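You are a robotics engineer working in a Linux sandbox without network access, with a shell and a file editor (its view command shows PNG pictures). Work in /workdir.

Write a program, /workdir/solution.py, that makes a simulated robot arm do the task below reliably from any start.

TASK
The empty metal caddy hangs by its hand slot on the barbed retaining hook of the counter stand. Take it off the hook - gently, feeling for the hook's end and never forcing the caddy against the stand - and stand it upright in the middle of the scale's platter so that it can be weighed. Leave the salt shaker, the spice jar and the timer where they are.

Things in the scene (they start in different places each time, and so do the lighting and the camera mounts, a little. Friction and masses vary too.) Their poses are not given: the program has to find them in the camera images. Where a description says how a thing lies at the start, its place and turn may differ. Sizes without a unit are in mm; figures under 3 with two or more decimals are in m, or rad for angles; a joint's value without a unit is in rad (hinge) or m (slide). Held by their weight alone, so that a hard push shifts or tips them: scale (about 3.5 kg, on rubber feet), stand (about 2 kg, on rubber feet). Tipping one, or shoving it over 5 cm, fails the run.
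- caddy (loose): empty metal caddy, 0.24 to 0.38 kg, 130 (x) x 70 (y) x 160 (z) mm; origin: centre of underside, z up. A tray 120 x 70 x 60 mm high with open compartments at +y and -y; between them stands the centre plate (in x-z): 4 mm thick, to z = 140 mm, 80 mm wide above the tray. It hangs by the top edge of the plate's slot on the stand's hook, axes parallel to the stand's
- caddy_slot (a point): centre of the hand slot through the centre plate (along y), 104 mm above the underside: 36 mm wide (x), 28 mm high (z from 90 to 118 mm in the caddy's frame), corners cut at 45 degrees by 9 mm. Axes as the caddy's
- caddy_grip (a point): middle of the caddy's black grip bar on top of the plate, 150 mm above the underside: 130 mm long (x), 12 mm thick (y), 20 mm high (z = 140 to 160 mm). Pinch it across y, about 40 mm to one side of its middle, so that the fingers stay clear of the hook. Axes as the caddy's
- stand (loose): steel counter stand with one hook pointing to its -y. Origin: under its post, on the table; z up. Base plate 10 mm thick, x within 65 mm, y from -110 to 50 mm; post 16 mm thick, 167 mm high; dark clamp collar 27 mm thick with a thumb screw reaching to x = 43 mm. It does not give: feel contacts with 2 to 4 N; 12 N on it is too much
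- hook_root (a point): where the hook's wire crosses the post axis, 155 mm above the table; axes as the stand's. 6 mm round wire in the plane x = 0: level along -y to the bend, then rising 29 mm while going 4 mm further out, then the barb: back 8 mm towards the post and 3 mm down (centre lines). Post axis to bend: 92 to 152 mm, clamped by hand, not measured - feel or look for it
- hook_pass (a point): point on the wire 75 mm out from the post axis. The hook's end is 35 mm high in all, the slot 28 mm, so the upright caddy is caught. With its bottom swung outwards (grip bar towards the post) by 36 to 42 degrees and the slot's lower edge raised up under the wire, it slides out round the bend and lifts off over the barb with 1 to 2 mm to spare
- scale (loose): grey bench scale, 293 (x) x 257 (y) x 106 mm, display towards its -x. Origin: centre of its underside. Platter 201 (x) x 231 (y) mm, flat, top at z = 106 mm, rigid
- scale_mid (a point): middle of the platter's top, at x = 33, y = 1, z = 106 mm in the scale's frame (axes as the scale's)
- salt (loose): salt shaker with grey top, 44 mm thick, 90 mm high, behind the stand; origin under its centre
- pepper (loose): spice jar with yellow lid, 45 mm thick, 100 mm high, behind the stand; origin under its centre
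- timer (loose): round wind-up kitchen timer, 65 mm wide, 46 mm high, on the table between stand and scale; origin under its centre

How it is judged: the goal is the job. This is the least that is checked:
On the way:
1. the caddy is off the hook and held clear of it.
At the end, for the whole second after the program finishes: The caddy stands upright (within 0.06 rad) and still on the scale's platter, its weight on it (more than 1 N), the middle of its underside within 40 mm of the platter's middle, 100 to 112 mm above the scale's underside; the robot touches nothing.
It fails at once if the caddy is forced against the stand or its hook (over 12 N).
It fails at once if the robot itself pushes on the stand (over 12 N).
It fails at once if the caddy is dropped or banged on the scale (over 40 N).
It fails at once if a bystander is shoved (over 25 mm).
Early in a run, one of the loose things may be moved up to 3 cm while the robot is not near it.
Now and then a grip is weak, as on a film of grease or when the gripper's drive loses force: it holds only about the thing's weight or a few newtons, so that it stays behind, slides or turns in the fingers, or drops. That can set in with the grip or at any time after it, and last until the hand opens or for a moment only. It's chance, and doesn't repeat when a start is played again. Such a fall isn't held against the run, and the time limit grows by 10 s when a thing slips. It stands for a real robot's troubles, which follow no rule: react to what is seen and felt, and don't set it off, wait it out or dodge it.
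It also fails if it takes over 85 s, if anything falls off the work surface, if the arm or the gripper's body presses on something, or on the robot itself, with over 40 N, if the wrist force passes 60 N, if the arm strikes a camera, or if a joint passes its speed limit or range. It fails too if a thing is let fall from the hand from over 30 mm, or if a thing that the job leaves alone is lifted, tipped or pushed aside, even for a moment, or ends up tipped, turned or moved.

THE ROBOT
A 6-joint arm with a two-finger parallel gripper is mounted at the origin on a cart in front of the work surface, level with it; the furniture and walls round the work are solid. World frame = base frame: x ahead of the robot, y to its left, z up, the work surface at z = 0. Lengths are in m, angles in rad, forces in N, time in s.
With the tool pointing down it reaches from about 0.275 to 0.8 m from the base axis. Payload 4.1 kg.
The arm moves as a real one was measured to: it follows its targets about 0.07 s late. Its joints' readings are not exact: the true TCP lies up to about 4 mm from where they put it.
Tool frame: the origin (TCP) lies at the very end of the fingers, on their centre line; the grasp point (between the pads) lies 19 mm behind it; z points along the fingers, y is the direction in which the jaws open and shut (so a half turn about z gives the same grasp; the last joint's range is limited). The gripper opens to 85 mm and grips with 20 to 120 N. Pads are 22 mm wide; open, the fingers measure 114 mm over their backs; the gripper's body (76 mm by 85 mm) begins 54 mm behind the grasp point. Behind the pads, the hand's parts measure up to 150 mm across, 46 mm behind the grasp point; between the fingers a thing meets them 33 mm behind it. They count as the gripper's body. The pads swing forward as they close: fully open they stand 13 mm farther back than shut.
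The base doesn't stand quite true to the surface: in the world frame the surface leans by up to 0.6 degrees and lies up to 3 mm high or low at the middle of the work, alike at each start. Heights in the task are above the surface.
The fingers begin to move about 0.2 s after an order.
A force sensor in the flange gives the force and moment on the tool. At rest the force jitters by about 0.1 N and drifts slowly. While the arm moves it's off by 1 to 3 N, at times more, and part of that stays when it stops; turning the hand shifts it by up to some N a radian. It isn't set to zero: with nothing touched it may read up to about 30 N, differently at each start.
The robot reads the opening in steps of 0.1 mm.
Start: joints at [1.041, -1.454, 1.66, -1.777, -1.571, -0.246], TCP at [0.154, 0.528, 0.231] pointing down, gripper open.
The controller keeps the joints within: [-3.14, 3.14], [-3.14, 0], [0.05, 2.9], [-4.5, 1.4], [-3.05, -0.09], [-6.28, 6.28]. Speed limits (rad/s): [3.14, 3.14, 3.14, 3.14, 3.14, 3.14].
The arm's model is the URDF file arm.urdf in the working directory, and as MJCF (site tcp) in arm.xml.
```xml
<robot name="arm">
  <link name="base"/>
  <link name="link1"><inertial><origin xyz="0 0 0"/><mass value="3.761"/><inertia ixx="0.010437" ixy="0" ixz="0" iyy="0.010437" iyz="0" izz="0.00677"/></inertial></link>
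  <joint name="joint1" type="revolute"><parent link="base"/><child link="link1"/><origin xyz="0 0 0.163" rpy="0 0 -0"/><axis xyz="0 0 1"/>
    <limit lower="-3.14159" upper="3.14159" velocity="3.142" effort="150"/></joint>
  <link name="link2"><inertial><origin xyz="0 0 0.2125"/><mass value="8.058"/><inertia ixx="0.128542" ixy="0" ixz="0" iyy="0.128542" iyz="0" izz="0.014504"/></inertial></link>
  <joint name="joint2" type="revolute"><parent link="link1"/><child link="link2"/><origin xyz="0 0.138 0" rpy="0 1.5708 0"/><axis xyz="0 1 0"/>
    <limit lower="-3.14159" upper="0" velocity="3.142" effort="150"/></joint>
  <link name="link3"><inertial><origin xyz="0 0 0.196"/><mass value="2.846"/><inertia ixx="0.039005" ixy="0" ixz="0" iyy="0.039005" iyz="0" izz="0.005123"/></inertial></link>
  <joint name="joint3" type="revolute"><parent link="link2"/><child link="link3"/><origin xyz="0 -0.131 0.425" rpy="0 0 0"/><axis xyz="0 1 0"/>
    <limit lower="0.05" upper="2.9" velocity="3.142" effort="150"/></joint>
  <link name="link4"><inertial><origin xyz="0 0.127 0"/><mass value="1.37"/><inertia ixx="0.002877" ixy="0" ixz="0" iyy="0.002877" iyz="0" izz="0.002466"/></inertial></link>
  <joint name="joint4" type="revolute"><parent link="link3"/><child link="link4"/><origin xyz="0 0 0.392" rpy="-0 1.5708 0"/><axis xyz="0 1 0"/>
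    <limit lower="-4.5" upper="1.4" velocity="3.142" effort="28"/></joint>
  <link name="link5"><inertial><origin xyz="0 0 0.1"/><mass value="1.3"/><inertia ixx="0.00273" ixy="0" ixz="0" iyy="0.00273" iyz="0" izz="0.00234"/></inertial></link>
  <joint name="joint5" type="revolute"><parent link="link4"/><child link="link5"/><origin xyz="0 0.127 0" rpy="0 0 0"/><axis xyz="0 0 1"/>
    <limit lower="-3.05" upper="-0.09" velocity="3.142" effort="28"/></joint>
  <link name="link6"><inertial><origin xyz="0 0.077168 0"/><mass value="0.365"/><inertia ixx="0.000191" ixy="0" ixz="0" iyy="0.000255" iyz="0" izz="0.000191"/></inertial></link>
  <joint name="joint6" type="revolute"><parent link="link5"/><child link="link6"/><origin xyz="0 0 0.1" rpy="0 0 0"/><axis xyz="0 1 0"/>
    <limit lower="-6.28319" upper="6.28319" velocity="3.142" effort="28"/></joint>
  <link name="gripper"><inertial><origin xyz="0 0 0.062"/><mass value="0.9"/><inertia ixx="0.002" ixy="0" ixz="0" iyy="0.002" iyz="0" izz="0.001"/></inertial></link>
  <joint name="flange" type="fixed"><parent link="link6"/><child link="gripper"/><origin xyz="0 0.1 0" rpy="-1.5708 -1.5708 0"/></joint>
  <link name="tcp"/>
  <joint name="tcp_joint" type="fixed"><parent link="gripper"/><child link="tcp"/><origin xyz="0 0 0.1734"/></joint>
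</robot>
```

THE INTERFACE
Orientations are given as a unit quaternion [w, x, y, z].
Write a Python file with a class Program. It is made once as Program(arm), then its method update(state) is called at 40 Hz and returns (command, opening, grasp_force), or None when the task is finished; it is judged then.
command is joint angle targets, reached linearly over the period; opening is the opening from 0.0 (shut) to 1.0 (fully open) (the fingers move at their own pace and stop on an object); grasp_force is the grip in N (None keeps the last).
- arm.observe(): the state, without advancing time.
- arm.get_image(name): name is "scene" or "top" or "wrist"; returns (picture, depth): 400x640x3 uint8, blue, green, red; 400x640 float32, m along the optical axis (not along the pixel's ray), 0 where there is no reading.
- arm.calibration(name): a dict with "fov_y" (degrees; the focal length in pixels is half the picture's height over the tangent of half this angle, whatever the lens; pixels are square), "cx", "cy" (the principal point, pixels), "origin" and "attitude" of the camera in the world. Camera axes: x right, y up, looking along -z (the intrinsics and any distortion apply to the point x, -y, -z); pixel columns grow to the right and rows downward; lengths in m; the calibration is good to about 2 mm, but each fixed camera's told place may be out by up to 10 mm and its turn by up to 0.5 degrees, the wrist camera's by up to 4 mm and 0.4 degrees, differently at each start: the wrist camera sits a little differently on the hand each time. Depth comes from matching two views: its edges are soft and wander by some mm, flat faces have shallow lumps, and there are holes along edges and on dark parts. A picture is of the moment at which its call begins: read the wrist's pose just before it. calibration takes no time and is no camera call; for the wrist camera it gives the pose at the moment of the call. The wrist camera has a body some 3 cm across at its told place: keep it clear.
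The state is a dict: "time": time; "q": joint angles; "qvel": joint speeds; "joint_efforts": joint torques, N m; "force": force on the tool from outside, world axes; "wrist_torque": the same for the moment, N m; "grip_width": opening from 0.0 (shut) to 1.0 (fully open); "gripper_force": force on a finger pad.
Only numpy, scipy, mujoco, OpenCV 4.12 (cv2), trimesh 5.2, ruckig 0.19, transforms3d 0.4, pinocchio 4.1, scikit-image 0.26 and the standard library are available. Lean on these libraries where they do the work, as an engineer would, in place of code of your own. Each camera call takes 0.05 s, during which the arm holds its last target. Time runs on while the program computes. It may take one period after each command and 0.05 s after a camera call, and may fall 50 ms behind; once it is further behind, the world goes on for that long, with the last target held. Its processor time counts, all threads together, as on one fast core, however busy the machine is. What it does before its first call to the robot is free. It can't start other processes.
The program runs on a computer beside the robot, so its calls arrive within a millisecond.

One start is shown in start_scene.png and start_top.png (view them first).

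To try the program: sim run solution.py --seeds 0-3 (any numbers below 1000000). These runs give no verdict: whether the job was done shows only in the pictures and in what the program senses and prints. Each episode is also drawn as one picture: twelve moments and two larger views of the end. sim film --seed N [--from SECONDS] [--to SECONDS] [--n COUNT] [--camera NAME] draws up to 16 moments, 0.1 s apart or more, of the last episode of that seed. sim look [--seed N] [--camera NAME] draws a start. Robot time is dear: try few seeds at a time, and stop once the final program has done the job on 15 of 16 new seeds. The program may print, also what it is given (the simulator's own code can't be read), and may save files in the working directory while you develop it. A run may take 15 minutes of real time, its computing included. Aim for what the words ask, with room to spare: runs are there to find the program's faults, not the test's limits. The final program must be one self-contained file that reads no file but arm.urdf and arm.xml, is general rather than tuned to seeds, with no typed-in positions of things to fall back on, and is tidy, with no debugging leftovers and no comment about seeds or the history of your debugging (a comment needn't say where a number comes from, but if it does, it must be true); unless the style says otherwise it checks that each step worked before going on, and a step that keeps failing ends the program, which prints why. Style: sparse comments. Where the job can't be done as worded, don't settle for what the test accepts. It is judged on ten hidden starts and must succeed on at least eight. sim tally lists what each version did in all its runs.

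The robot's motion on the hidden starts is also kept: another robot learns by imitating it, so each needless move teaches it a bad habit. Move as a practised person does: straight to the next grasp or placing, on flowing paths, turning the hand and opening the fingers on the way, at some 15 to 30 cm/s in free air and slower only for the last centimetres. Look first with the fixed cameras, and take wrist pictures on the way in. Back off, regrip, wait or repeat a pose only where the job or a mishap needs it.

```bash
cd /workdir; ls -la; cat arm.xml; sim --help; nproc
```

View /workdir/start_scene.png

View /workdir/start_top.png

```text
total 716
drwxr-xr-x  3 agent agent   4096 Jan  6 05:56 .
drwxr-xr-x 23 root  root    4096 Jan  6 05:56 ..
-rw-r--r--  1 agent agent   2853 Jan  1  1970 arm.urdf
-rw-r--r--  1 agent agent   1908 Jan  1  1970 arm.xml
drwxr-xr-x  2 agent agent   4096 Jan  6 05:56 pics
-rw-r--r--  1 agent agent 281628 Jan  1  1970 start_scene.png
-rw-r--r--  1 agent agent 426856 Jan  1  1970 start_top.png
<mujoco model="arm">
  <compiler angle="radian" eulerseq="XYZ"/>
  <worldbody>
    <body name="link1" pos="0 0 0.163" euler="0 0 -0">
      <joint name="joint1" axis="0 0 1" range="-3.14159 3.14159" armature="2.92"/>
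      <inertial pos="0 0 0" mass="3.761" fullinertia="0.010437 0.010437 0.00677 0 0 0"/>
      <body name="link2" pos="0 0.138 0" euler="0 1.5708 0">
        <joint name="joint2" axis="0 1 0" range="-3.14159 0" armature="2.92"/>
        <inertial pos="0 0 0.2125" mass="8.058" fullinertia="0.128542 0.128542 0.014504 0 0 0"/>
        <body name="link3" pos="0 -0.131 0.425" euler="0 0 0">
          <joint name="joint3" axis="0 1 0" range="0.05 2.9" armature="2.59"/>
          <inertial pos="0 0 0.196" mass="2.846" fullinertia="0.039005 0.039005 0.005123 0 0 0"/>
          <body name="link4" pos="0 0 0.392" euler="-0 1.5708 0">
            <joint name="joint4" axis="0 1 0" range="-4.5 1.4" armature="0.302"/>
            <inertial pos="0 0.127 0" mass="1.37" fullinertia="0.002877 0.002877 0.002466 0 0 0"/>
            <body name="link5" pos="0 0.127 0" euler="0 0 0">
              <joint name="joint5" axis="0 0 1" range="-3.05 -0.09" armature="0.297"/>
              <inertial pos="0 0 0.1" mass="1.3" fullinertia="0.00273 0.00273 0.00234 0 0 0"/>
              <body name="link6" pos="0 0 0.1" euler="0 0 0">
                <joint name="joint6" axis="0 1 0" range="-6.28319 6.28319" armature="0.292"/>
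                <inertial pos="0 0.077168 0" mass="0.365" fullinertia="0.000191 0.000255 0.000191 0 0 0"/>
                <body name="gripper" pos="0 0.1 0" euler="-1.5708 -1.5708 0">
                  <inertial pos="0 0 0.062" mass="0.9" diaginertia="0.002 0.002 0.001"/>
                  <site name="tcp" pos="0 0 0.1734"/>
                </body>
              </body>
            </body>
          </body>
        </body>
      </body>
    </body>
  </worldbody>
</mujoco>usage: sim [-h] {run,look,film,tally} ...

positional arguments:
  {run,look,film,tally}

options:
  -h, --help            show this help message and exit
4
```

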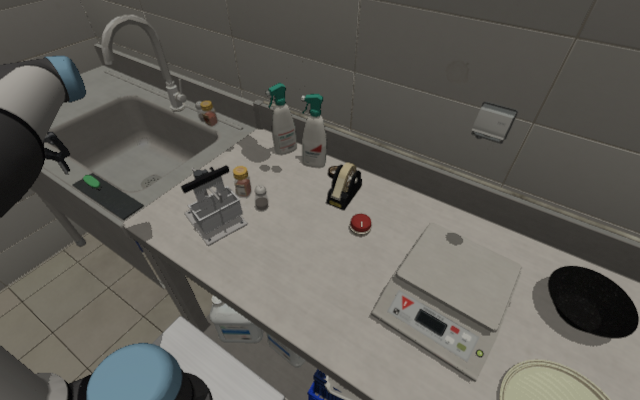

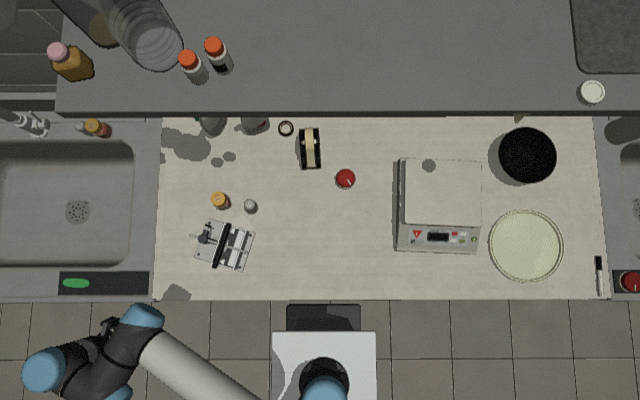

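```bash
cd /workdir; for c in run look film tally; do sim $c --help; done; ls pics; python3 -c "import sys;print(sys.version)"; python3 -c "import matplotlib; print(matplotlib.__version__)"; sim tally
```

```text
usage: sim run [-h] [--seeds SEEDS] [--film] program

positional arguments:
  program

options:
  -h, --help     show this help message and exit
  --seeds SEEDS
  --film
usage: sim look [-h] [--seed SEED] [--camera CAMERA]

options:
  -h, --help       show this help message and exit
  --seed SEED
  --camera CAMERA
usage: sim film [-h] [--seed SEED] [--from START] [--to STOP] [--n N]
                [--camera CAMERA]

options:
  -h, --help       show this help message and exit
  --seed SEED
  --from START
  --to STOP
  --n N
  --camera CAMERA
usage: sim tally [-h] [program]

positional arguments:
  program

options:
  -h, --help  show this help message and exit
3.13.15 (main, Aug  5 2026, 12:25:43) [GCC 15.3.0]
no runs yet
Traceback (most recent call last):
  File "<string>", line 1, in <module>
    import matplotlib; print(matplotlib.__version__)
    ^^^^^^^^^^^^^^^^^
ModuleNotFoundError: No module named 'matplotlib'
```

```bash
cd /workdir; for s in 1 2 3; do sim look --seed $s; done; sim look --seed 1 --camera wrist; ls pics
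```

```text
picture: /workdir/pics/look_1.png
picture: /workdir/pics/look_2.png
picture: /workdir/pics/look_3.png
picture: /workdir/pics/look_4.png
look_1.png
look_2.png
look_3.png
look_4.png
```

View /workdir/pics/look_1.png

View /workdir/pics/look_2.png

View /workdir/pics/look_3.png

View /workdir/pics/look_4.png

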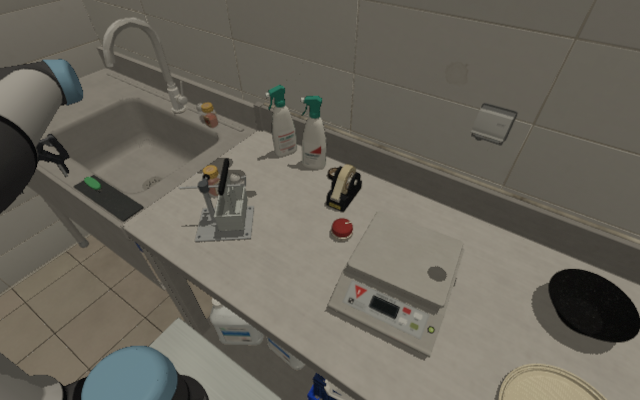

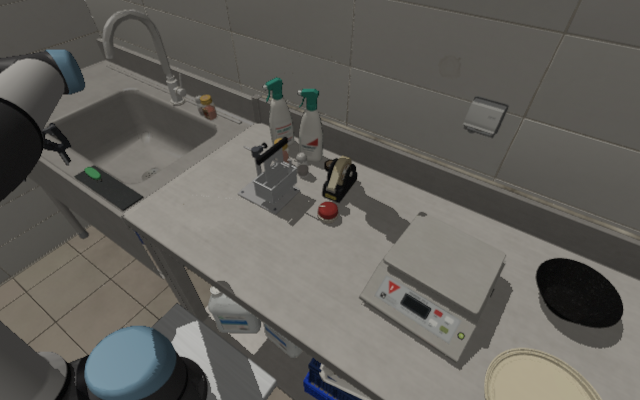

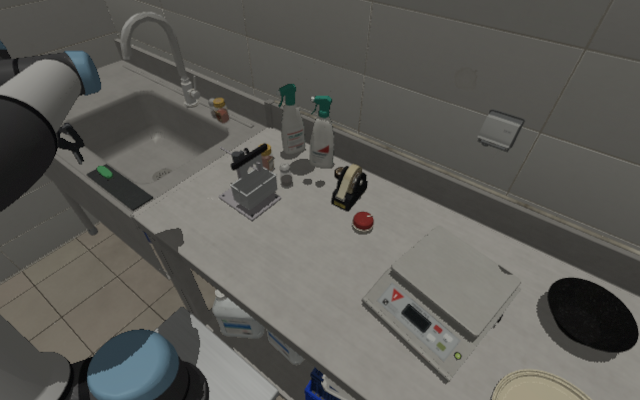

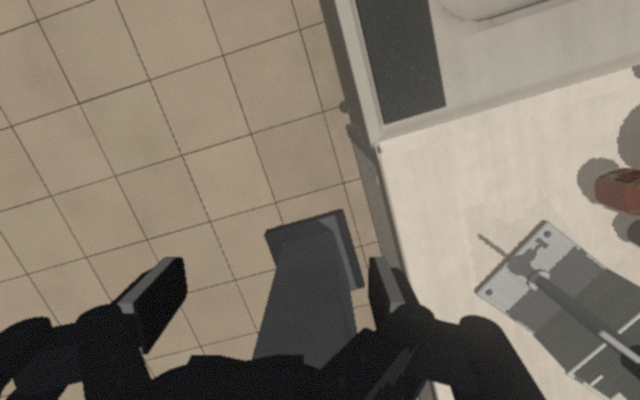

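```bash
cd /workdir; mkdir -p data; cat > grab.py <<'E'
import numpy as np, pickle, time, os
class Program:
    def __init__(s, arm):
        s.arm=arm
    def update(s, st):
        d={'state':st}
        for n in ('scene','top','wrist'):
            c=s.arm.calibration(n); im,dp=s.arm.get_image(n)
            d[n]=(im,dp,c)
            print(n,c)
        print(st)
        k=len([f for f in os.listdir('/workdir/data') if f.startswith('g')])
        pickle.dump(d,open('/workdir/data/g%d_%d.pkl'%(k,os.getpid()),'wb'))
        return None
E
time sim run grab.py --seeds 0-5; ls data pics
```

```text
seed 0: ran (1.45 s)
  peaks (forces smoothed over 0.04 s; joint_speed as a share of its limit): {'wrist_N': 0.01, 'joint_speed': 0.0}
  printed:
    scene {'fov_y': 60.071895974808285, 'cx': 321.77563464359946, 'cy': 198.1887349355517, 'origin': array([ 0.00264319, -0.36770963,  0.78588523]), 'attitude': array([ 0.81132031,  0.33910055, -0.17183914, -0.44411876])}
    top {'fov_y': 48.26325601159969, 'cx': 322.4549135750151, 'cy': 195.063128593968, 'origin': array([0.33646409, 0.03954071, 1.4284339 ]), 'attitude': array([ 0.70454963,  0.05904421, -0.06462227, -0.70423545])}
    wrist {'fov_y': 65.67088076809544, 'cx': 319.30451055328854, 'cy': 198.2685645401299, 'origin': array([0.19213667, 0.59394093, 0.37416754]), 'attitude': array([ 0.9791139 , -0.14618762,  0.02035638, -0.13982406])}
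    {'time': 0.0, 'q': array([ 1.040892, -1.4535  ,  1.66002 , -1.777296, -1.5708  , -0.246132]), 'qvel': array([ 0.00136786, -0.00070529, -0.00238745, -0.00122131, -0.00184515,
           -0.00027917]), 'joint_efforts': array([ 2.84415891e-02, -2.77499250e+01, -2.26810866e+01, -2.54176051e+00,
           -3.43209482e-04,  8.18877909e-03]), 'force': array([  7.9224216 ,  14.67177471, -24.53981031]), 'wrist_torque': array([ 0.37557384, -0.47119519, -0.15946042]), 'gripper_force': 0.0, 'grip_width': 1.0004918032786885}
seed 1: ran (1.45 s)
  peaks (forces smoothed over 0.04 s; joint_speed as a share of its limit): {'wrist_N': 0.01, 'joint_speed': 0.0}
  printed:
    scene {'fov_y': 60.071895974808285, 'cx': 321.77563464359946, 'cy': 198.1887349355517, 'origin': array([ 0.02054518, -0.34816364,  0.78461372]), 'attitude': array([ 0.81447299,  0.34121992, -0.18158709, -0.43269949])}
    top {'fov_y': 48.26325601159969, 'cx': 322.4549135750151, 'cy': 195.063128593968, 'origin': array([0.33129591, 0.0303147 , 1.42082702]), 'attitude': array([-0.69856034, -0.05032699,  0.05635136,  0.71155124])}
    wrist {'fov_y': 65.67088076809544, 'cx': 319.30451055328854, 'cy': 198.2685645401299, 'origin': array([0.19213749, 0.59394045, 0.37416461]), 'attitude': array([ 0.9791139 , -0.14618762,  0.02035638, -0.13982406])}
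    {'time': 0.0, 'q': array([ 1.040904, -1.453488,  1.660008, -1.777308, -1.5708  , -0.246096]), 'qvel': array([-0.00034765,  0.00050403, -0.00202156, -0.00029208,  0.00292859,
            0.00188542]), 'joint_efforts': array([ 3.28684133e-02, -2.77766939e+01, -2.26709830e+01, -2.53872889e+00,
            2.22149014e-02,  1.90332877e-02]), 'force': array([  2.03150454, -14.38282366,  -6.33860083]), 'wrist_torque': array([-0.15306114,  0.05370704, -0.15599655]), 'gripper_force': 0.0, 'grip_width': 1.0004918032786885}
seed 2: ran (1.45 s)
  peaks (forces smoothed over 0.04 s; joint_speed as a share of its limit): {'wrist_N': 0.01, 'joint_speed': 0.0}
  printed:
    scene {'fov_y': 60.071895974808285, 'cx': 321.77563464359946, 'cy': 198.1887349355517, 'origin': array([-0.00330519, -0.36475926,  0.79049197]), 'attitude': array([ 0.81737732,  0.33542353, -0.17981045, -0.4324969 ])}
    top {'fov_y': 48.26325601159969, 'cx': 322.4549135750151, 'cy': 195.063128593968, 'origin': array([0.32106259, 0.02107544, 1.45421685]), 'attitude': array([-0.69385185, -0.06108704,  0.06081564,  0.71494016])}
    wrist {'fov_y': 65.67088076809544, 'cx': 319.30451055328854, 'cy': 198.2685645401299, 'origin': array([0.19214261, 0.59394269, 0.37416261]), 'attitude': array([ 0.9791139 , -0.14618762,  0.02035638, -0.13982406])}
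    {'time': 0.0, 'q': array([ 1.040916, -1.453488,  1.660008, -1.777296, -1.570812, -0.246084]), 'qvel': array([-0.00065701, -0.00104484,  0.00167443,  0.00070623,  0.00172654,
           -0.00210329]), 'joint_efforts': array([ 2.85149240e-02, -2.77946884e+01, -2.26818843e+01, -2.54216747e+00,
            1.50911404e-03, -1.46815998e-02]), 'force': array([ -0.59730195,  -5.15533904, -21.16473299]), 'wrist_torque': array([ 0.16389246,  0.29669175, -0.07551929]), 'gripper_force': 0.0, 'grip_width': 1.0004918032786885}
seed 3: ran (1.45 s)
  peaks (forces smoothed over 0.04 s; joint_speed as a share of its limit): {'wrist_N': 0.01, 'joint_speed': 0.0}
  printed:
    scene {'fov_y': 60.071895974808285, 'cx': 321.77563464359946, 'cy': 198.1887349355517, 'origin': array([ 0.00754772, -0.35215291,  0.79497456]), 'attitude': array([ 0.82772136,  0.33735865, -0.1828245 , -0.4094407 ])}
    top {'fov_y': 48.26325601159969, 'cx': 322.4549135750151, 'cy': 195.063128593968, 'origin': array([0.33584956, 0.02086314, 1.44829631]), 'attitude': array([-0.70068121, -0.05425451,  0.05737538,  0.70909122])}
    wrist {'fov_y': 65.67088076809544, 'cx': 319.30451055328854, 'cy': 198.2685645401299, 'origin': array([0.19213857, 0.59394133, 0.37416549]), 'attitude': array([ 0.9791139 , -0.14618762,  0.02035638, -0.13982406])}
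    {'time': 0.0, 'q': array([ 1.040904, -1.4535  ,  1.659996, -1.777296, -1.570776, -0.246096]), 'qvel': array([-0.00106556,  0.00130622,  0.00036835,  0.00120006, -0.00026672,
           -0.00152072]), 'joint_efforts': array([ 1.14291840e-02, -2.78249207e+01, -2.26864833e+01, -2.51926510e+00,
            1.11422063e-02, -2.90425620e-03]), 'force': array([7.04549169, 0.24725087, 1.1962289 ]), 'wrist_torque': array([ 0.00430993, -0.09374385, -0.04416429]), 'gripper_force': 0.0, 'grip_width': 1.0004918032786885}
seed 4: ran (1.45 s)
  peaks (forces smoothed over 0.04 s; joint_speed as a share of its limit): {'wrist_N': 0.01, 'joint_speed': 0.0}
  printed:
    scene {'fov_y': 60.071895974808285, 'cx': 321.77563464359946, 'cy': 198.1887349355517, 'origin': array([ 0.0136032 , -0.34246736,  0.80981174]), 'attitude': array([ 0.81935056,  0.32375797, -0.17782164, -0.4384346 ])}
    top {'fov_y': 48.26325601159969, 'cx': 322.4549135750151, 'cy': 195.063128593968, 'origin': array([0.33430809, 0.02791013, 1.41569176]), 'attitude': array([-0.69210212, -0.05838164,  0.06673878,  0.71633245])}
    wrist {'fov_y': 65.67088076809544, 'cx': 319.30451055328854, 'cy': 198.2685645401299, 'origin': array([0.19213606, 0.59393956, 0.37416434]), 'attitude': array([ 0.9791139 , -0.14618762,  0.02035638, -0.13982406])}
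    {'time': 0.0, 'q': array([ 1.040904, -1.453488,  1.660008, -1.777284, -1.570788, -0.246096]), 'qvel': array([-0.0001438 ,  0.00065417, -0.00060876, -0.00129617, -0.00092164,
            0.00031094]), 'joint_efforts': array([ 2.49548173e-02, -2.78105273e+01, -2.26865747e+01, -2.53407210e+00,
           -1.67472771e-02, -1.11477237e-02]), 'force': array([-17.84717073,  -1.74339197,  -5.25440246]), 'wrist_torque': array([ 0.00601566,  0.56002855, -0.19093349]), 'gripper_force': 0.0, 'grip_width': 1.0004918032786885}
seed 5: ran (1.45 s)
  peaks (forces smoothed over 0.04 s; joint_speed as a share of its limit): {'wrist_N': 0.01, 'joint_speed': 0.0}
  printed:
    scene {'fov_y': 60.071895974808285, 'cx': 321.77563464359946, 'cy': 198.1887349355517, 'origin': array([ 0.0114549 , -0.33752422,  0.78531182]), 'attitude': array([ 0.80605501,  0.347185  , -0.18763352, -0.44105731])}
    top {'fov_y': 48.26325601159969, 'cx': 322.4549135750151, 'cy': 195.063128593968, 'origin': array([0.30997283, 0.02755517, 1.44686926]), 'attitude': array([-0.69643766, -0.06171456,  0.0678211 ,  0.71173464])}
    wrist {'fov_y': 65.67088076809544, 'cx': 319.30451055328854, 'cy': 198.2685645401299, 'origin': array([0.19214224, 0.59394305, 0.37416439]), 'attitude': array([ 0.9791139 , -0.14618762,  0.02035638, -0.13982406])}
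    {'time': 0.0, 'q': array([ 1.040904, -1.453512,  1.660008, -1.77732 , -1.570788, -0.24612 ]), 'qvel': array([ 0.00080143,  0.00268487, -0.00111258, -0.00240301,  0.00098794,
           -0.00031817]), 'joint_efforts': array([ 2.69740444e-02, -2.78479417e+01, -2.27070216e+01, -2.52466316e+00,
           -2.22262584e-02,  9.52714656e-03]), 'force': array([  3.12645634, -17.17291854,  -3.44132932]), 'wrist_torque': array([-1.02014801, -0.32854541,  0.70227209]), 'gripper_force': 0.0, 'grip_width': 1.0004918032786885}
6 run
data:
g0_1043.pkl
g1_1045.pkl
g2_1046.pkl
g3_1042.pkl
g4_1077.pkl
g5_1074.pkl

pics:
look_1.png
look_2.png
look_3.png
look_4.png

real	0m24.673s
user	0m0.035s
sys	0m0.030s
```

```bash
cd /workdir; cat > ut.py <<'E'
import numpy as np, cv2, pickle, glob
from scipy.spatial.transform import Rotation as Rot
def camR(c):
    w,x,y,z=c['attitude']; return Rot.from_quat([x,y,z,w]).as_matrix()@np.diag([1,-1,-1.])
def foc(c): return 200/np.tan(np.radians(c['fov_y'])/2)
def cloud(dp,c):
    v,u=np.mgrid[:400,:640]; f=foc(c)
    P=np.stack([(u-c['cx'])/f*dp,(v-c['cy'])/f*dp,dp],-1)
    return P@camR(c).T+c['origin']
def proj(P,c):
    p=(P-c['origin'])@camR(c); f=foc(c)
    return np.stack([p[...,0]/p[...,2]*f+c['cx'],p[...,1]/p[...,2]*f+c['cy']],-1)
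def hm(z,ok,lo=-.02,hi=.25):
    o=cv2.applyColorMap(np.clip((z-lo)/(hi-lo)*255,0,255).astype(np.uint8),cv2.COLORMAP_TURBO); o[~ok]=0; return o
E
cat > v.py <<'E'
from ut import *
rows=[]
for f in sorted(glob.glob('data/g*'))[:6]:
    d=pickle.load(open(f,'rb')); r=[]
    for n,box in (('top',(130,330,150,500)),('scene',(110,310,150,500))):
        im,dp,c=d[n]; P=cloud(dp,c)
        for o in (im,hm(P[...,2],dp>0)):
            r.append(o[box[0]:box[1],box[2]:box[3]])
    rows.append(np.hstack(r))
cv2.imwrite('pics/a.png',cv2.resize(np.vstack(rows),None,fx=1.3,fy=1.3))
E
python3 v.py
```

View /workdir/pics/a.png

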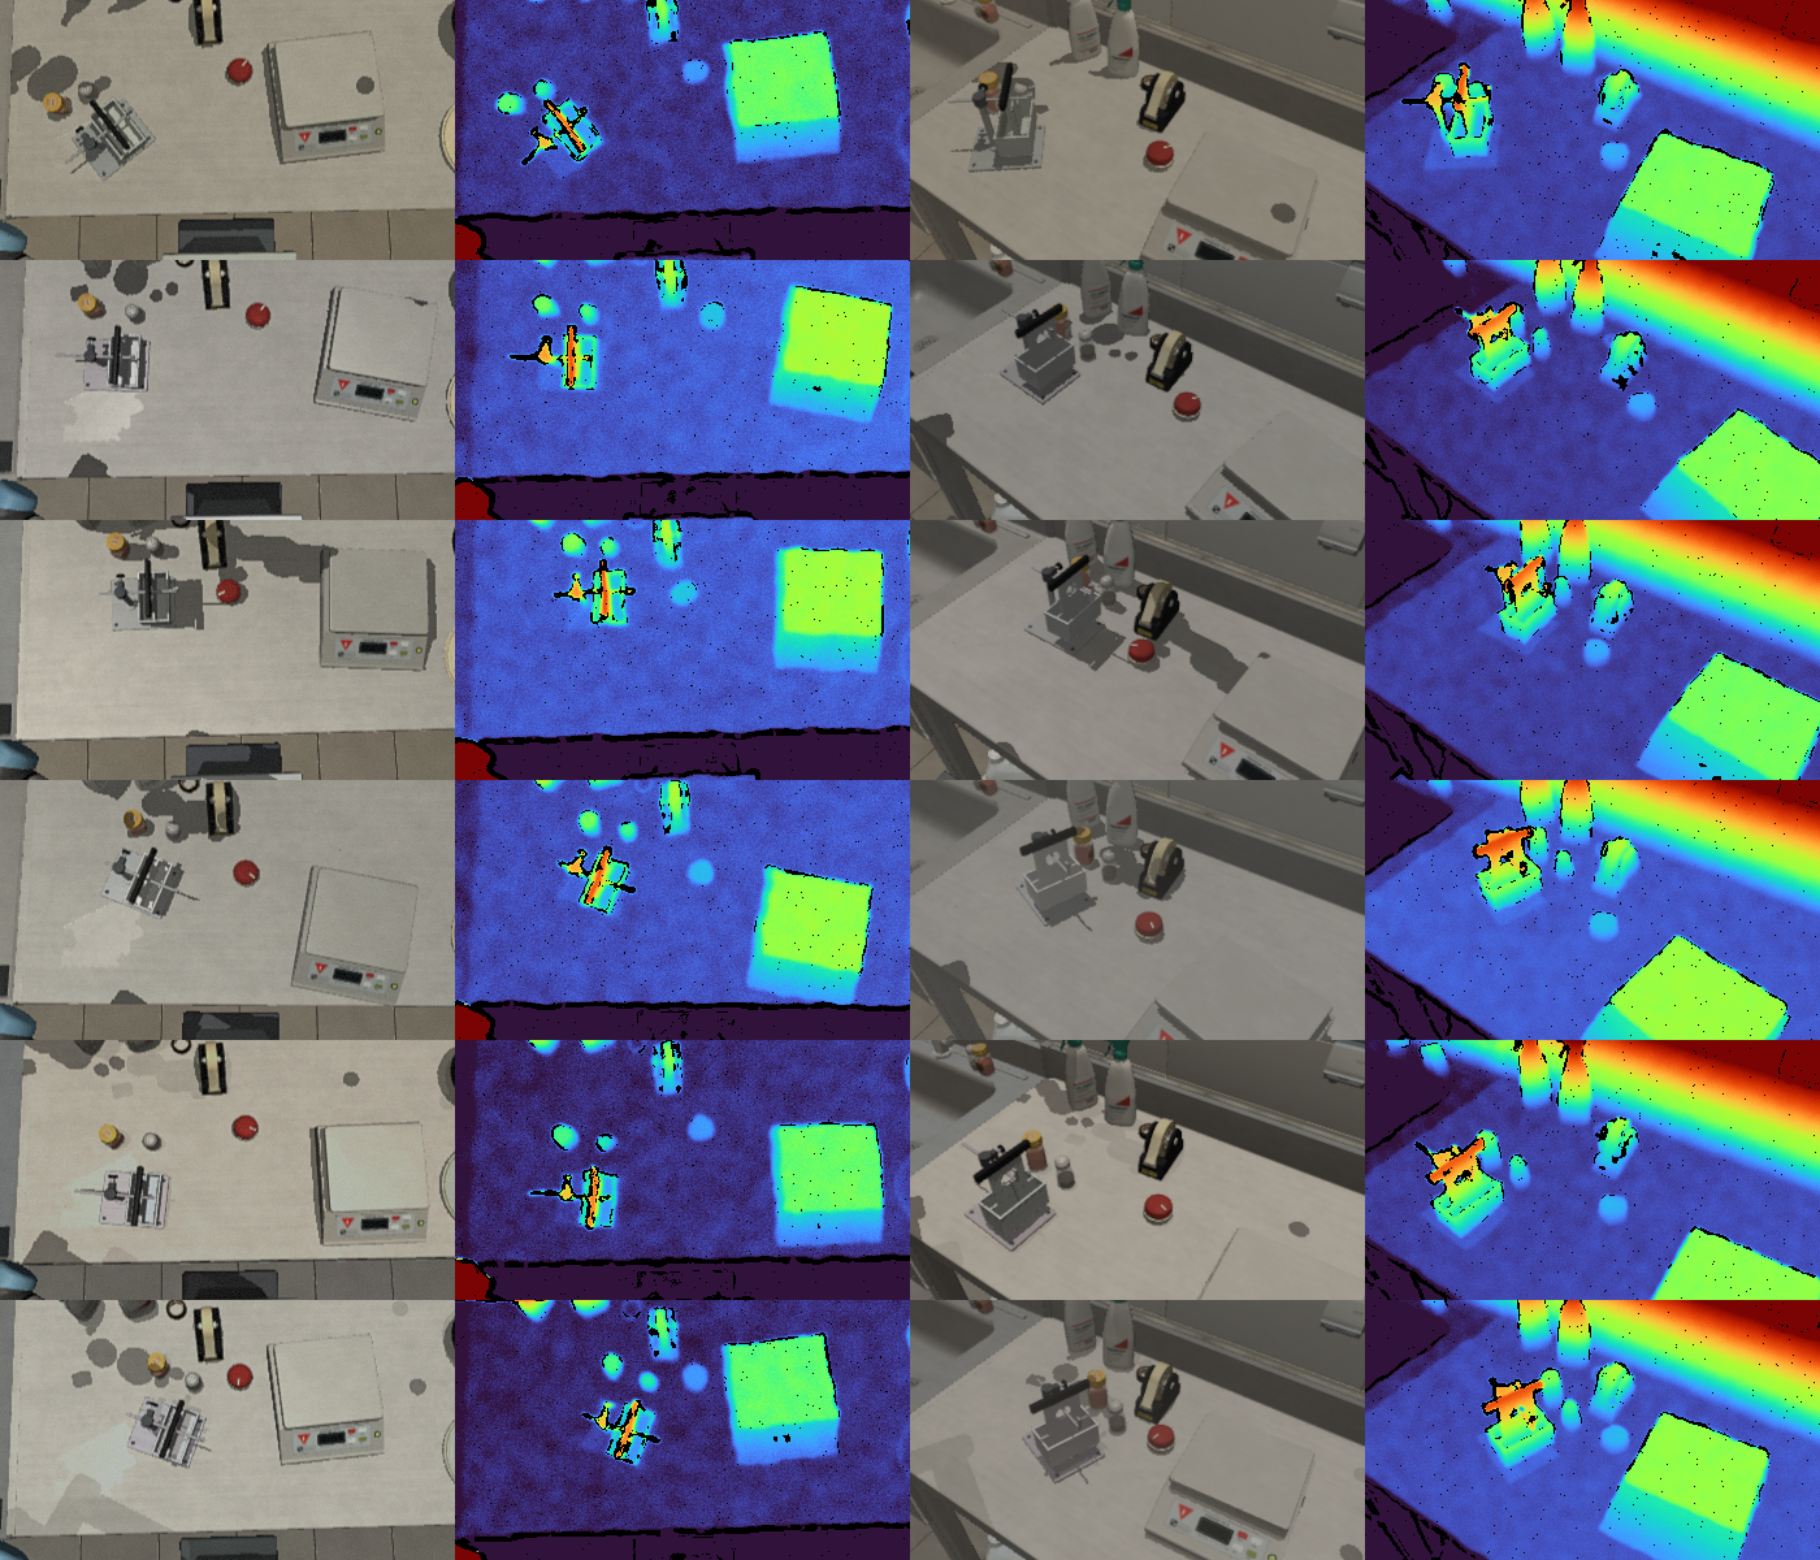

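```bash
cd /workdir; cat > cs.py <<'E'
import numpy as np, cv2
# C-space of slot centre relative to the bend; s outward, z up (mm)
pts=np.array([[-150,0],[0,0],[4,29],[-4,26.]])
W=np.vstack([np.linspace(a,b,int(np.linalg.norm(b-a)*3)) for a,b in zip(pts,pts[1:])])
boxes=[(-2,2,-104,-14),(-2,2,14,36),(-6,6,36,56),(33,35,-104,-44),(-35,-33,-104,-44)]
S,Z=np.meshgrid(np.arange(-70,30,.5),np.arange(60,-20,-.5))
ims=[]
from scipy import ndimage as ni
for th in (0,30,39,42,45,48,52,56):
    t=np.radians(th); n=np.array([np.cos(t),np.sin(t)]); u=np.array([-np.sin(t),np.cos(t)])
    D=np.full(S.shape,99.)
    for w in W:
        a=(w[0]-S)*n[0]+(w[1]-Z)*n[1]; b=(w[0]-S)*u[0]+(w[1]-Z)*u[1]
        for n0,n1,u0,u1 in boxes:
            D=np.minimum(D,np.hypot(np.maximum(0,np.maximum(n0-a,a-n1)),np.maximum(0,np.maximum(u0-b,b-u1)))-3)
    best=None
    for c in np.arange(0,8,.1):
        l,_=ni.label(D>c); a=l[120,100]
        if a and a==l[10,150]: best=c
    print(th,best)
    im=cv2.applyColorMap(np.clip(D*30,0,255).astype(np.uint8),cv2.COLORMAP_TURBO); im[D<0]=255
    im=cv2.resize(im,None,fx=2.2,fy=2.2,interpolation=0)
    for s in range(-70,30,10): cv2.line(im,(int((s+70)*4.4),0),(int((s+70)*4.4),999),(0,0,0) if s==0 else (150,150,150),1)
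    for z in range(-20,60,10): cv2.line(im,(0,int((60-z)*4.4)),(999,int((60-z)*4.4)),(0,0,0) if z==0 else (150,150,150),1)
    cv2.putText(im,str(th),(5,30),0,1,(0,0,0),2); ims.append(im)
cv2.imwrite('pics/a.png',np.vstack([np.hstack(ims[:4]),np.hstack(ims[4:])]))
E
python3 cs.py
cat > v2.py <<'E'
from ut import *
import mujoco
m=mujoco.MjModel.from_xml_path('arm.xml'); dd=mujoco.MjData(m)
d=pickle.load(open(sorted(glob.glob('data/g*'))[0],'rb'))
dd.qpos[:]=d['state']['q']; mujoco.mj_kinematics(m,dd)
R=dd.site_xmat[0].reshape(3,3); p=dd.site_xpos[0]; c=d['wrist'][2]
np.set_printoptions(precision=4,suppress=True)
print(R,p); print(R.T@(c['origin']-p)); print(R.T@camR(c))
H=np.full((500,800),-1.)
for n in ('top','scene'):
    im,dp,c=d[n]; P=cloud(dp,c)[dp>0]
    i=((1.1-P[:,0])/.0025).astype(int); j=((1.0-P[:,1])/.0025).astype(int); k=(i>=0)&(i<500)&(j>=0)&(j<800)
    np.maximum.at(H,(i[k],j[k]),P[k,2])
H=cv2.dilate(H,np.ones((2,2)))
o=hm(H,H>-.5,-.05,.8); o=cv2.resize(o,None,fx=2,fy=2,interpolation=0)
for x in np.arange(0,1.1,.1): cv2.putText(o,'%.1f-'%x,(0,int((1.1-x)*800)),0,.5,(255,255,255))
for y in np.arange(-.9,1,.1): cv2.putText(o,'|%.1f'%y,(int((1-y)*800),990),0,.5,(255,255,255))
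cv2.imwrite('pics/b.png',o)
im,dp,c=d['top']; P=cloud(dp,c); print(P[60,400],P[105,400],P[110,400])
E
python3 v2.py
```

View /workdir/pics/a.png

View /workdir/pics/b.png

```text
0 None
30 None
39 1.8
42 2.3000000000000003
45 2.9000000000000004
48 3.5
52 4.0
56 3.1
[[ 0.28  0.96 -0.  ]
 [ 0.96 -0.28 -0.  ]
 [-0.    0.   -1.  ]] [0.154  0.528  0.2313]
[ 0.074   0.0182 -0.1429]
[[ 0.0002 -0.9564 -0.2919]
 [ 1.     -0.0001  0.001 ]
 [-0.001  -0.2919  0.9564]]
[ 0.6643 -0.1107  0.7177] [ 0.588  -0.1083  0.7119] [0.3313 0.0303 1.4208]
```

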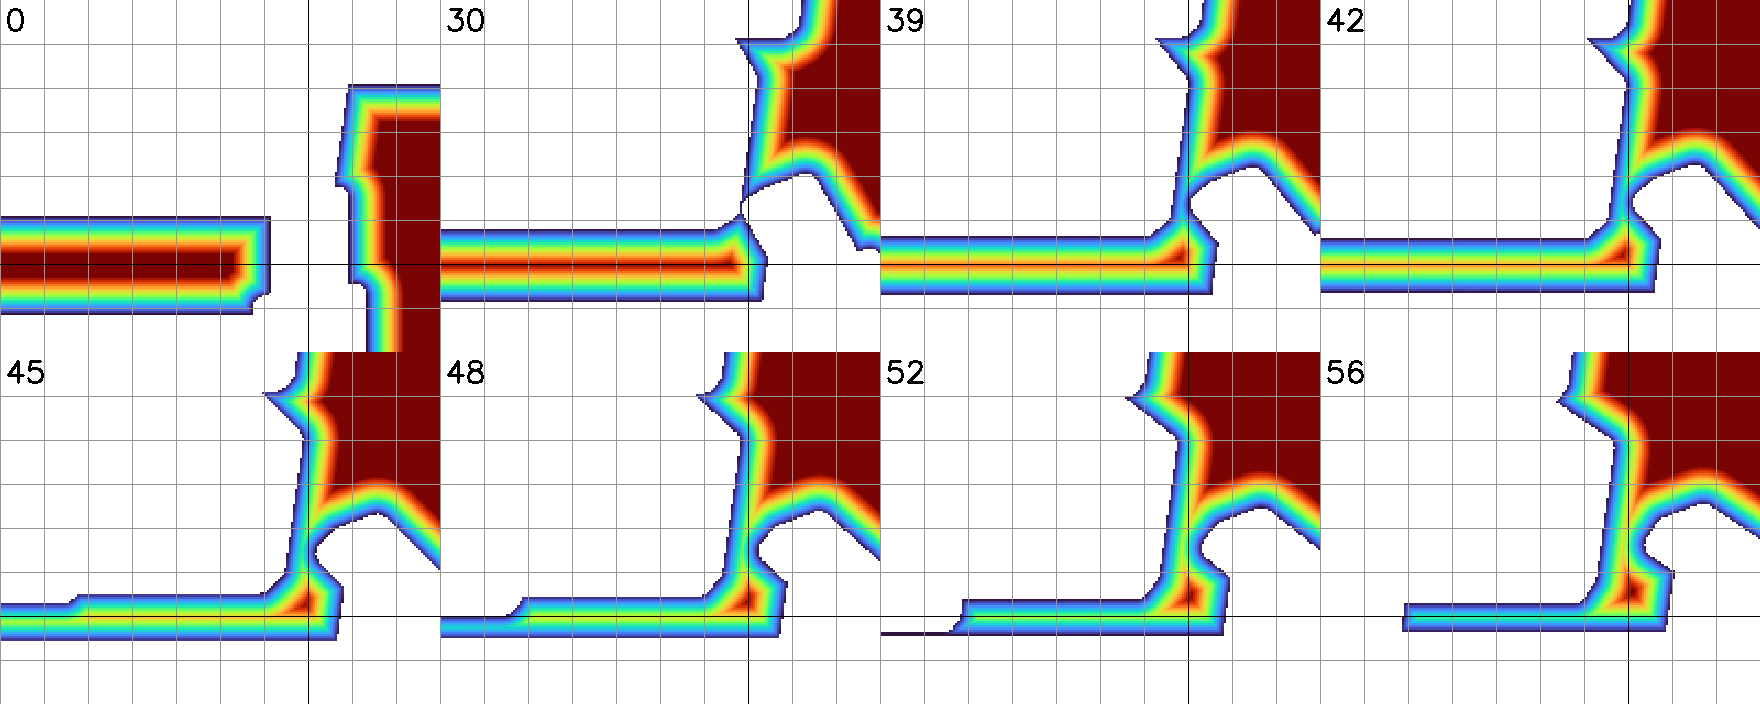

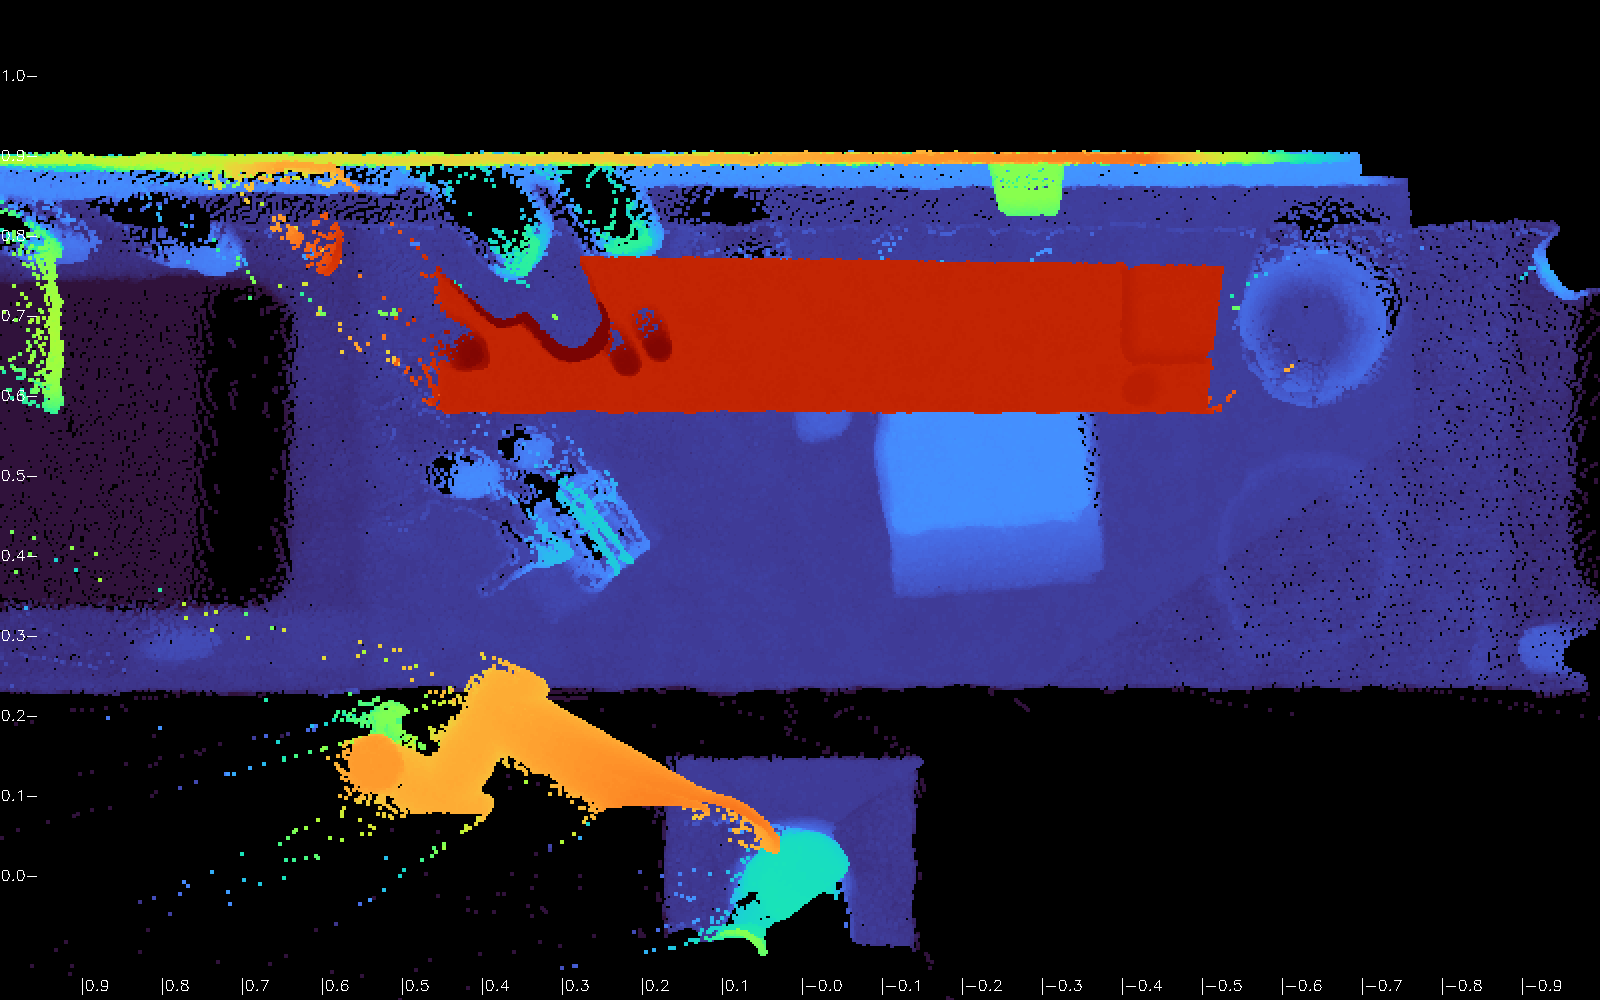

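```bash
cd /workdir; cat > v3.py <<'E'
from ut import *
import time
np.set_printoptions(precision=4,suppress=True)
def plane(P):
    Q=P[::6,::6].reshape(-1,3); Q=Q[(Q[:,0]>.26)&(Q[:,0]<.8)&(abs(Q[:,1])<.6)&(abs(Q[:,2])<.04)]
    A=np.c_[Q[:,:2],np.ones(len(Q))]; c=np.array([0,0,np.median(Q[:,2])])
    for tol in (.012,.006,.004):
        k=abs(A@c-Q[:,2])<tol; c=np.linalg.lstsq(A[k],Q[k,2],rcond=None)[0]
    return c
for f in sorted(glob.glob('data/g*'))[:6]:
    d=pickle.load(open(f,'rb'))
    for n in ('top','scene'):
        im,dp,c=d[n]; P=cloud(dp,c); pl=plane(P); h=P[...,2]-P[...,:2]@pl[:2]-pl[2]
        g=im.max(2)
        m=(dp>0)&(h>.175)&(h<.215)&(P[...,0]>.25)&(P[...,0]<.8)&(abs(P[...,1])<.6)
        N,l=cv2.connectedComponents(cv2.dilate(m.astype(np.uint8),np.ones((3,3))))
        for i in range(1,N):
            k=(l==i)&m
            if k.sum()<30: continue
            k2=k&(g<60)
            if k2.sum()<20: continue
            r=cv2.minAreaRect((P[k2][:,:2]*1000).astype(np.float32))
            print(n,pl,k.sum(),k2.sum(),np.percentile(g[k],[10,50,90]),np.round(np.hstack(r),1),np.median(h[k2]).round(4))
        m=(dp>0)&(abs(h-.106)<.007)&(P[...,0]>.25)&(P[...,0]<.85)&(abs(P[...,1])<.6)
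        m=cv2.morphologyEx(cv2.morphologyEx(m.astype(np.uint8),cv2.MORPH_CLOSE,np.ones((3,3))),cv2.MORPH_OPEN,np.ones((5,5)))
        N,l,st,_=cv2.connectedComponentsWithStats(m); i=1+st[1:,4].argmax(); k=(l==i)&(dp>0)&(abs(h-.106)<.007)
        print('     platter',np.round(np.hstack(cv2.minAreaRect((P[k][:,:2]*1000).astype(np.float32))),1),np.median(h[k]).round(4))
E
python3 v3.py
```

```text
top [-0.001  -0.0002 -0.0064] 102 96 [17.  25.  43.9] [437.5 263.2 123.1  10.1  36.1] 0.1893
     platter [ 542.2 -223.6  194.3  232.3    3.9] 0.1048
scene [ 0.003  -0.0015 -0.0032] 96 95 [12. 20. 22.] [467.6 269.4 118.9  15.5  38.5] 0.1929
     platter [ 554.5 -237.   204.2  227.4    5.7] 0.1047
top [-0.0017 -0.0121  0.0091] 135 126 [23. 44. 58.] [515.5 253.1 123.3  12.    3. ] 0.1881
     platter [ 564.3 -356.3  225.1  192.6   79.3] 0.1048
scene [ 0.0047 -0.0097 -0.0062] 239 228 [10. 17. 45.] [525.  272.7  34.2 143.4  87.6] 0.1902
     platter [ 567.2 -347.7  229.6  204.9   78.6] 0.1049
top [ 0.0029 -0.0037  0.0062] 84 77 [11.3 25.5 51. ] [575.3 183.7  93.5   9.    2.1] 0.1888
     platter [ 575.9 -344.6  223.   199.2   84.6] 0.1044
scene [ 0.0018  0.0018 -0.0038] 199 188 [ 8. 14. 47.] [578.7 200.9 143.7  26.4   2.5] 0.1894
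     platter [ 568.7 -337.3  229.   203.2   86.4] 0.1049
top [-0.0005 -0.0057  0.0044] 139 129 [14. 28. 53.] [532.  206.1  12.8 118.   70.7] 0.1887
     platter [ 441.2 -280.2  228.1  193.6   79. ] 0.105
scene [-0.0061  0.0006  0.0107] 304 269 [37. 40. 61.] [530.3 212.1  46.3 127.6  69.9] 0.1908
     platter [ 435.1 -287.8  226.5  199.7   79.2] 0.1046
top [-0.0033 -0.0065 -0.0076] 118 113 [18. 41. 54.] [390.9 206.4  15.  121.2  85.5] 0.1882
     platter [ 453.  -338.7  196.1  227.3    1. ] 0.1047
scene [-0.0022 -0.0091  0.0009] 128 21 [ 49.   96.5 121.3] [785.6 347.   16.2  32.3   6.5] 0.2091
scene [-0.0022 -0.0091  0.0009] 344 333 [ 8. 17. 41.] [399.5 215.   35.7 134.5  82.2] 0.1923
     platter [ 459.7 -337.5  202.8  229.1    1.6] 0.1047
top [-0.0046 -0.0052 -0.0085] 119 108 [19.  30.  56.4] [463.9 124.   13.3 118.7  70.3] 0.1886
     platter [ 572.  -230.6  195.6  228.6    4.7] 0.1049
scene [-0.0036 -0.0072  0.0055] 321 299 [37. 41. 49.] [470.6 133.9  36.1 129.6  69.5] 0.1918
     platter [ 577.  -232.   203.7  227.3    4.5] 0.1046
```

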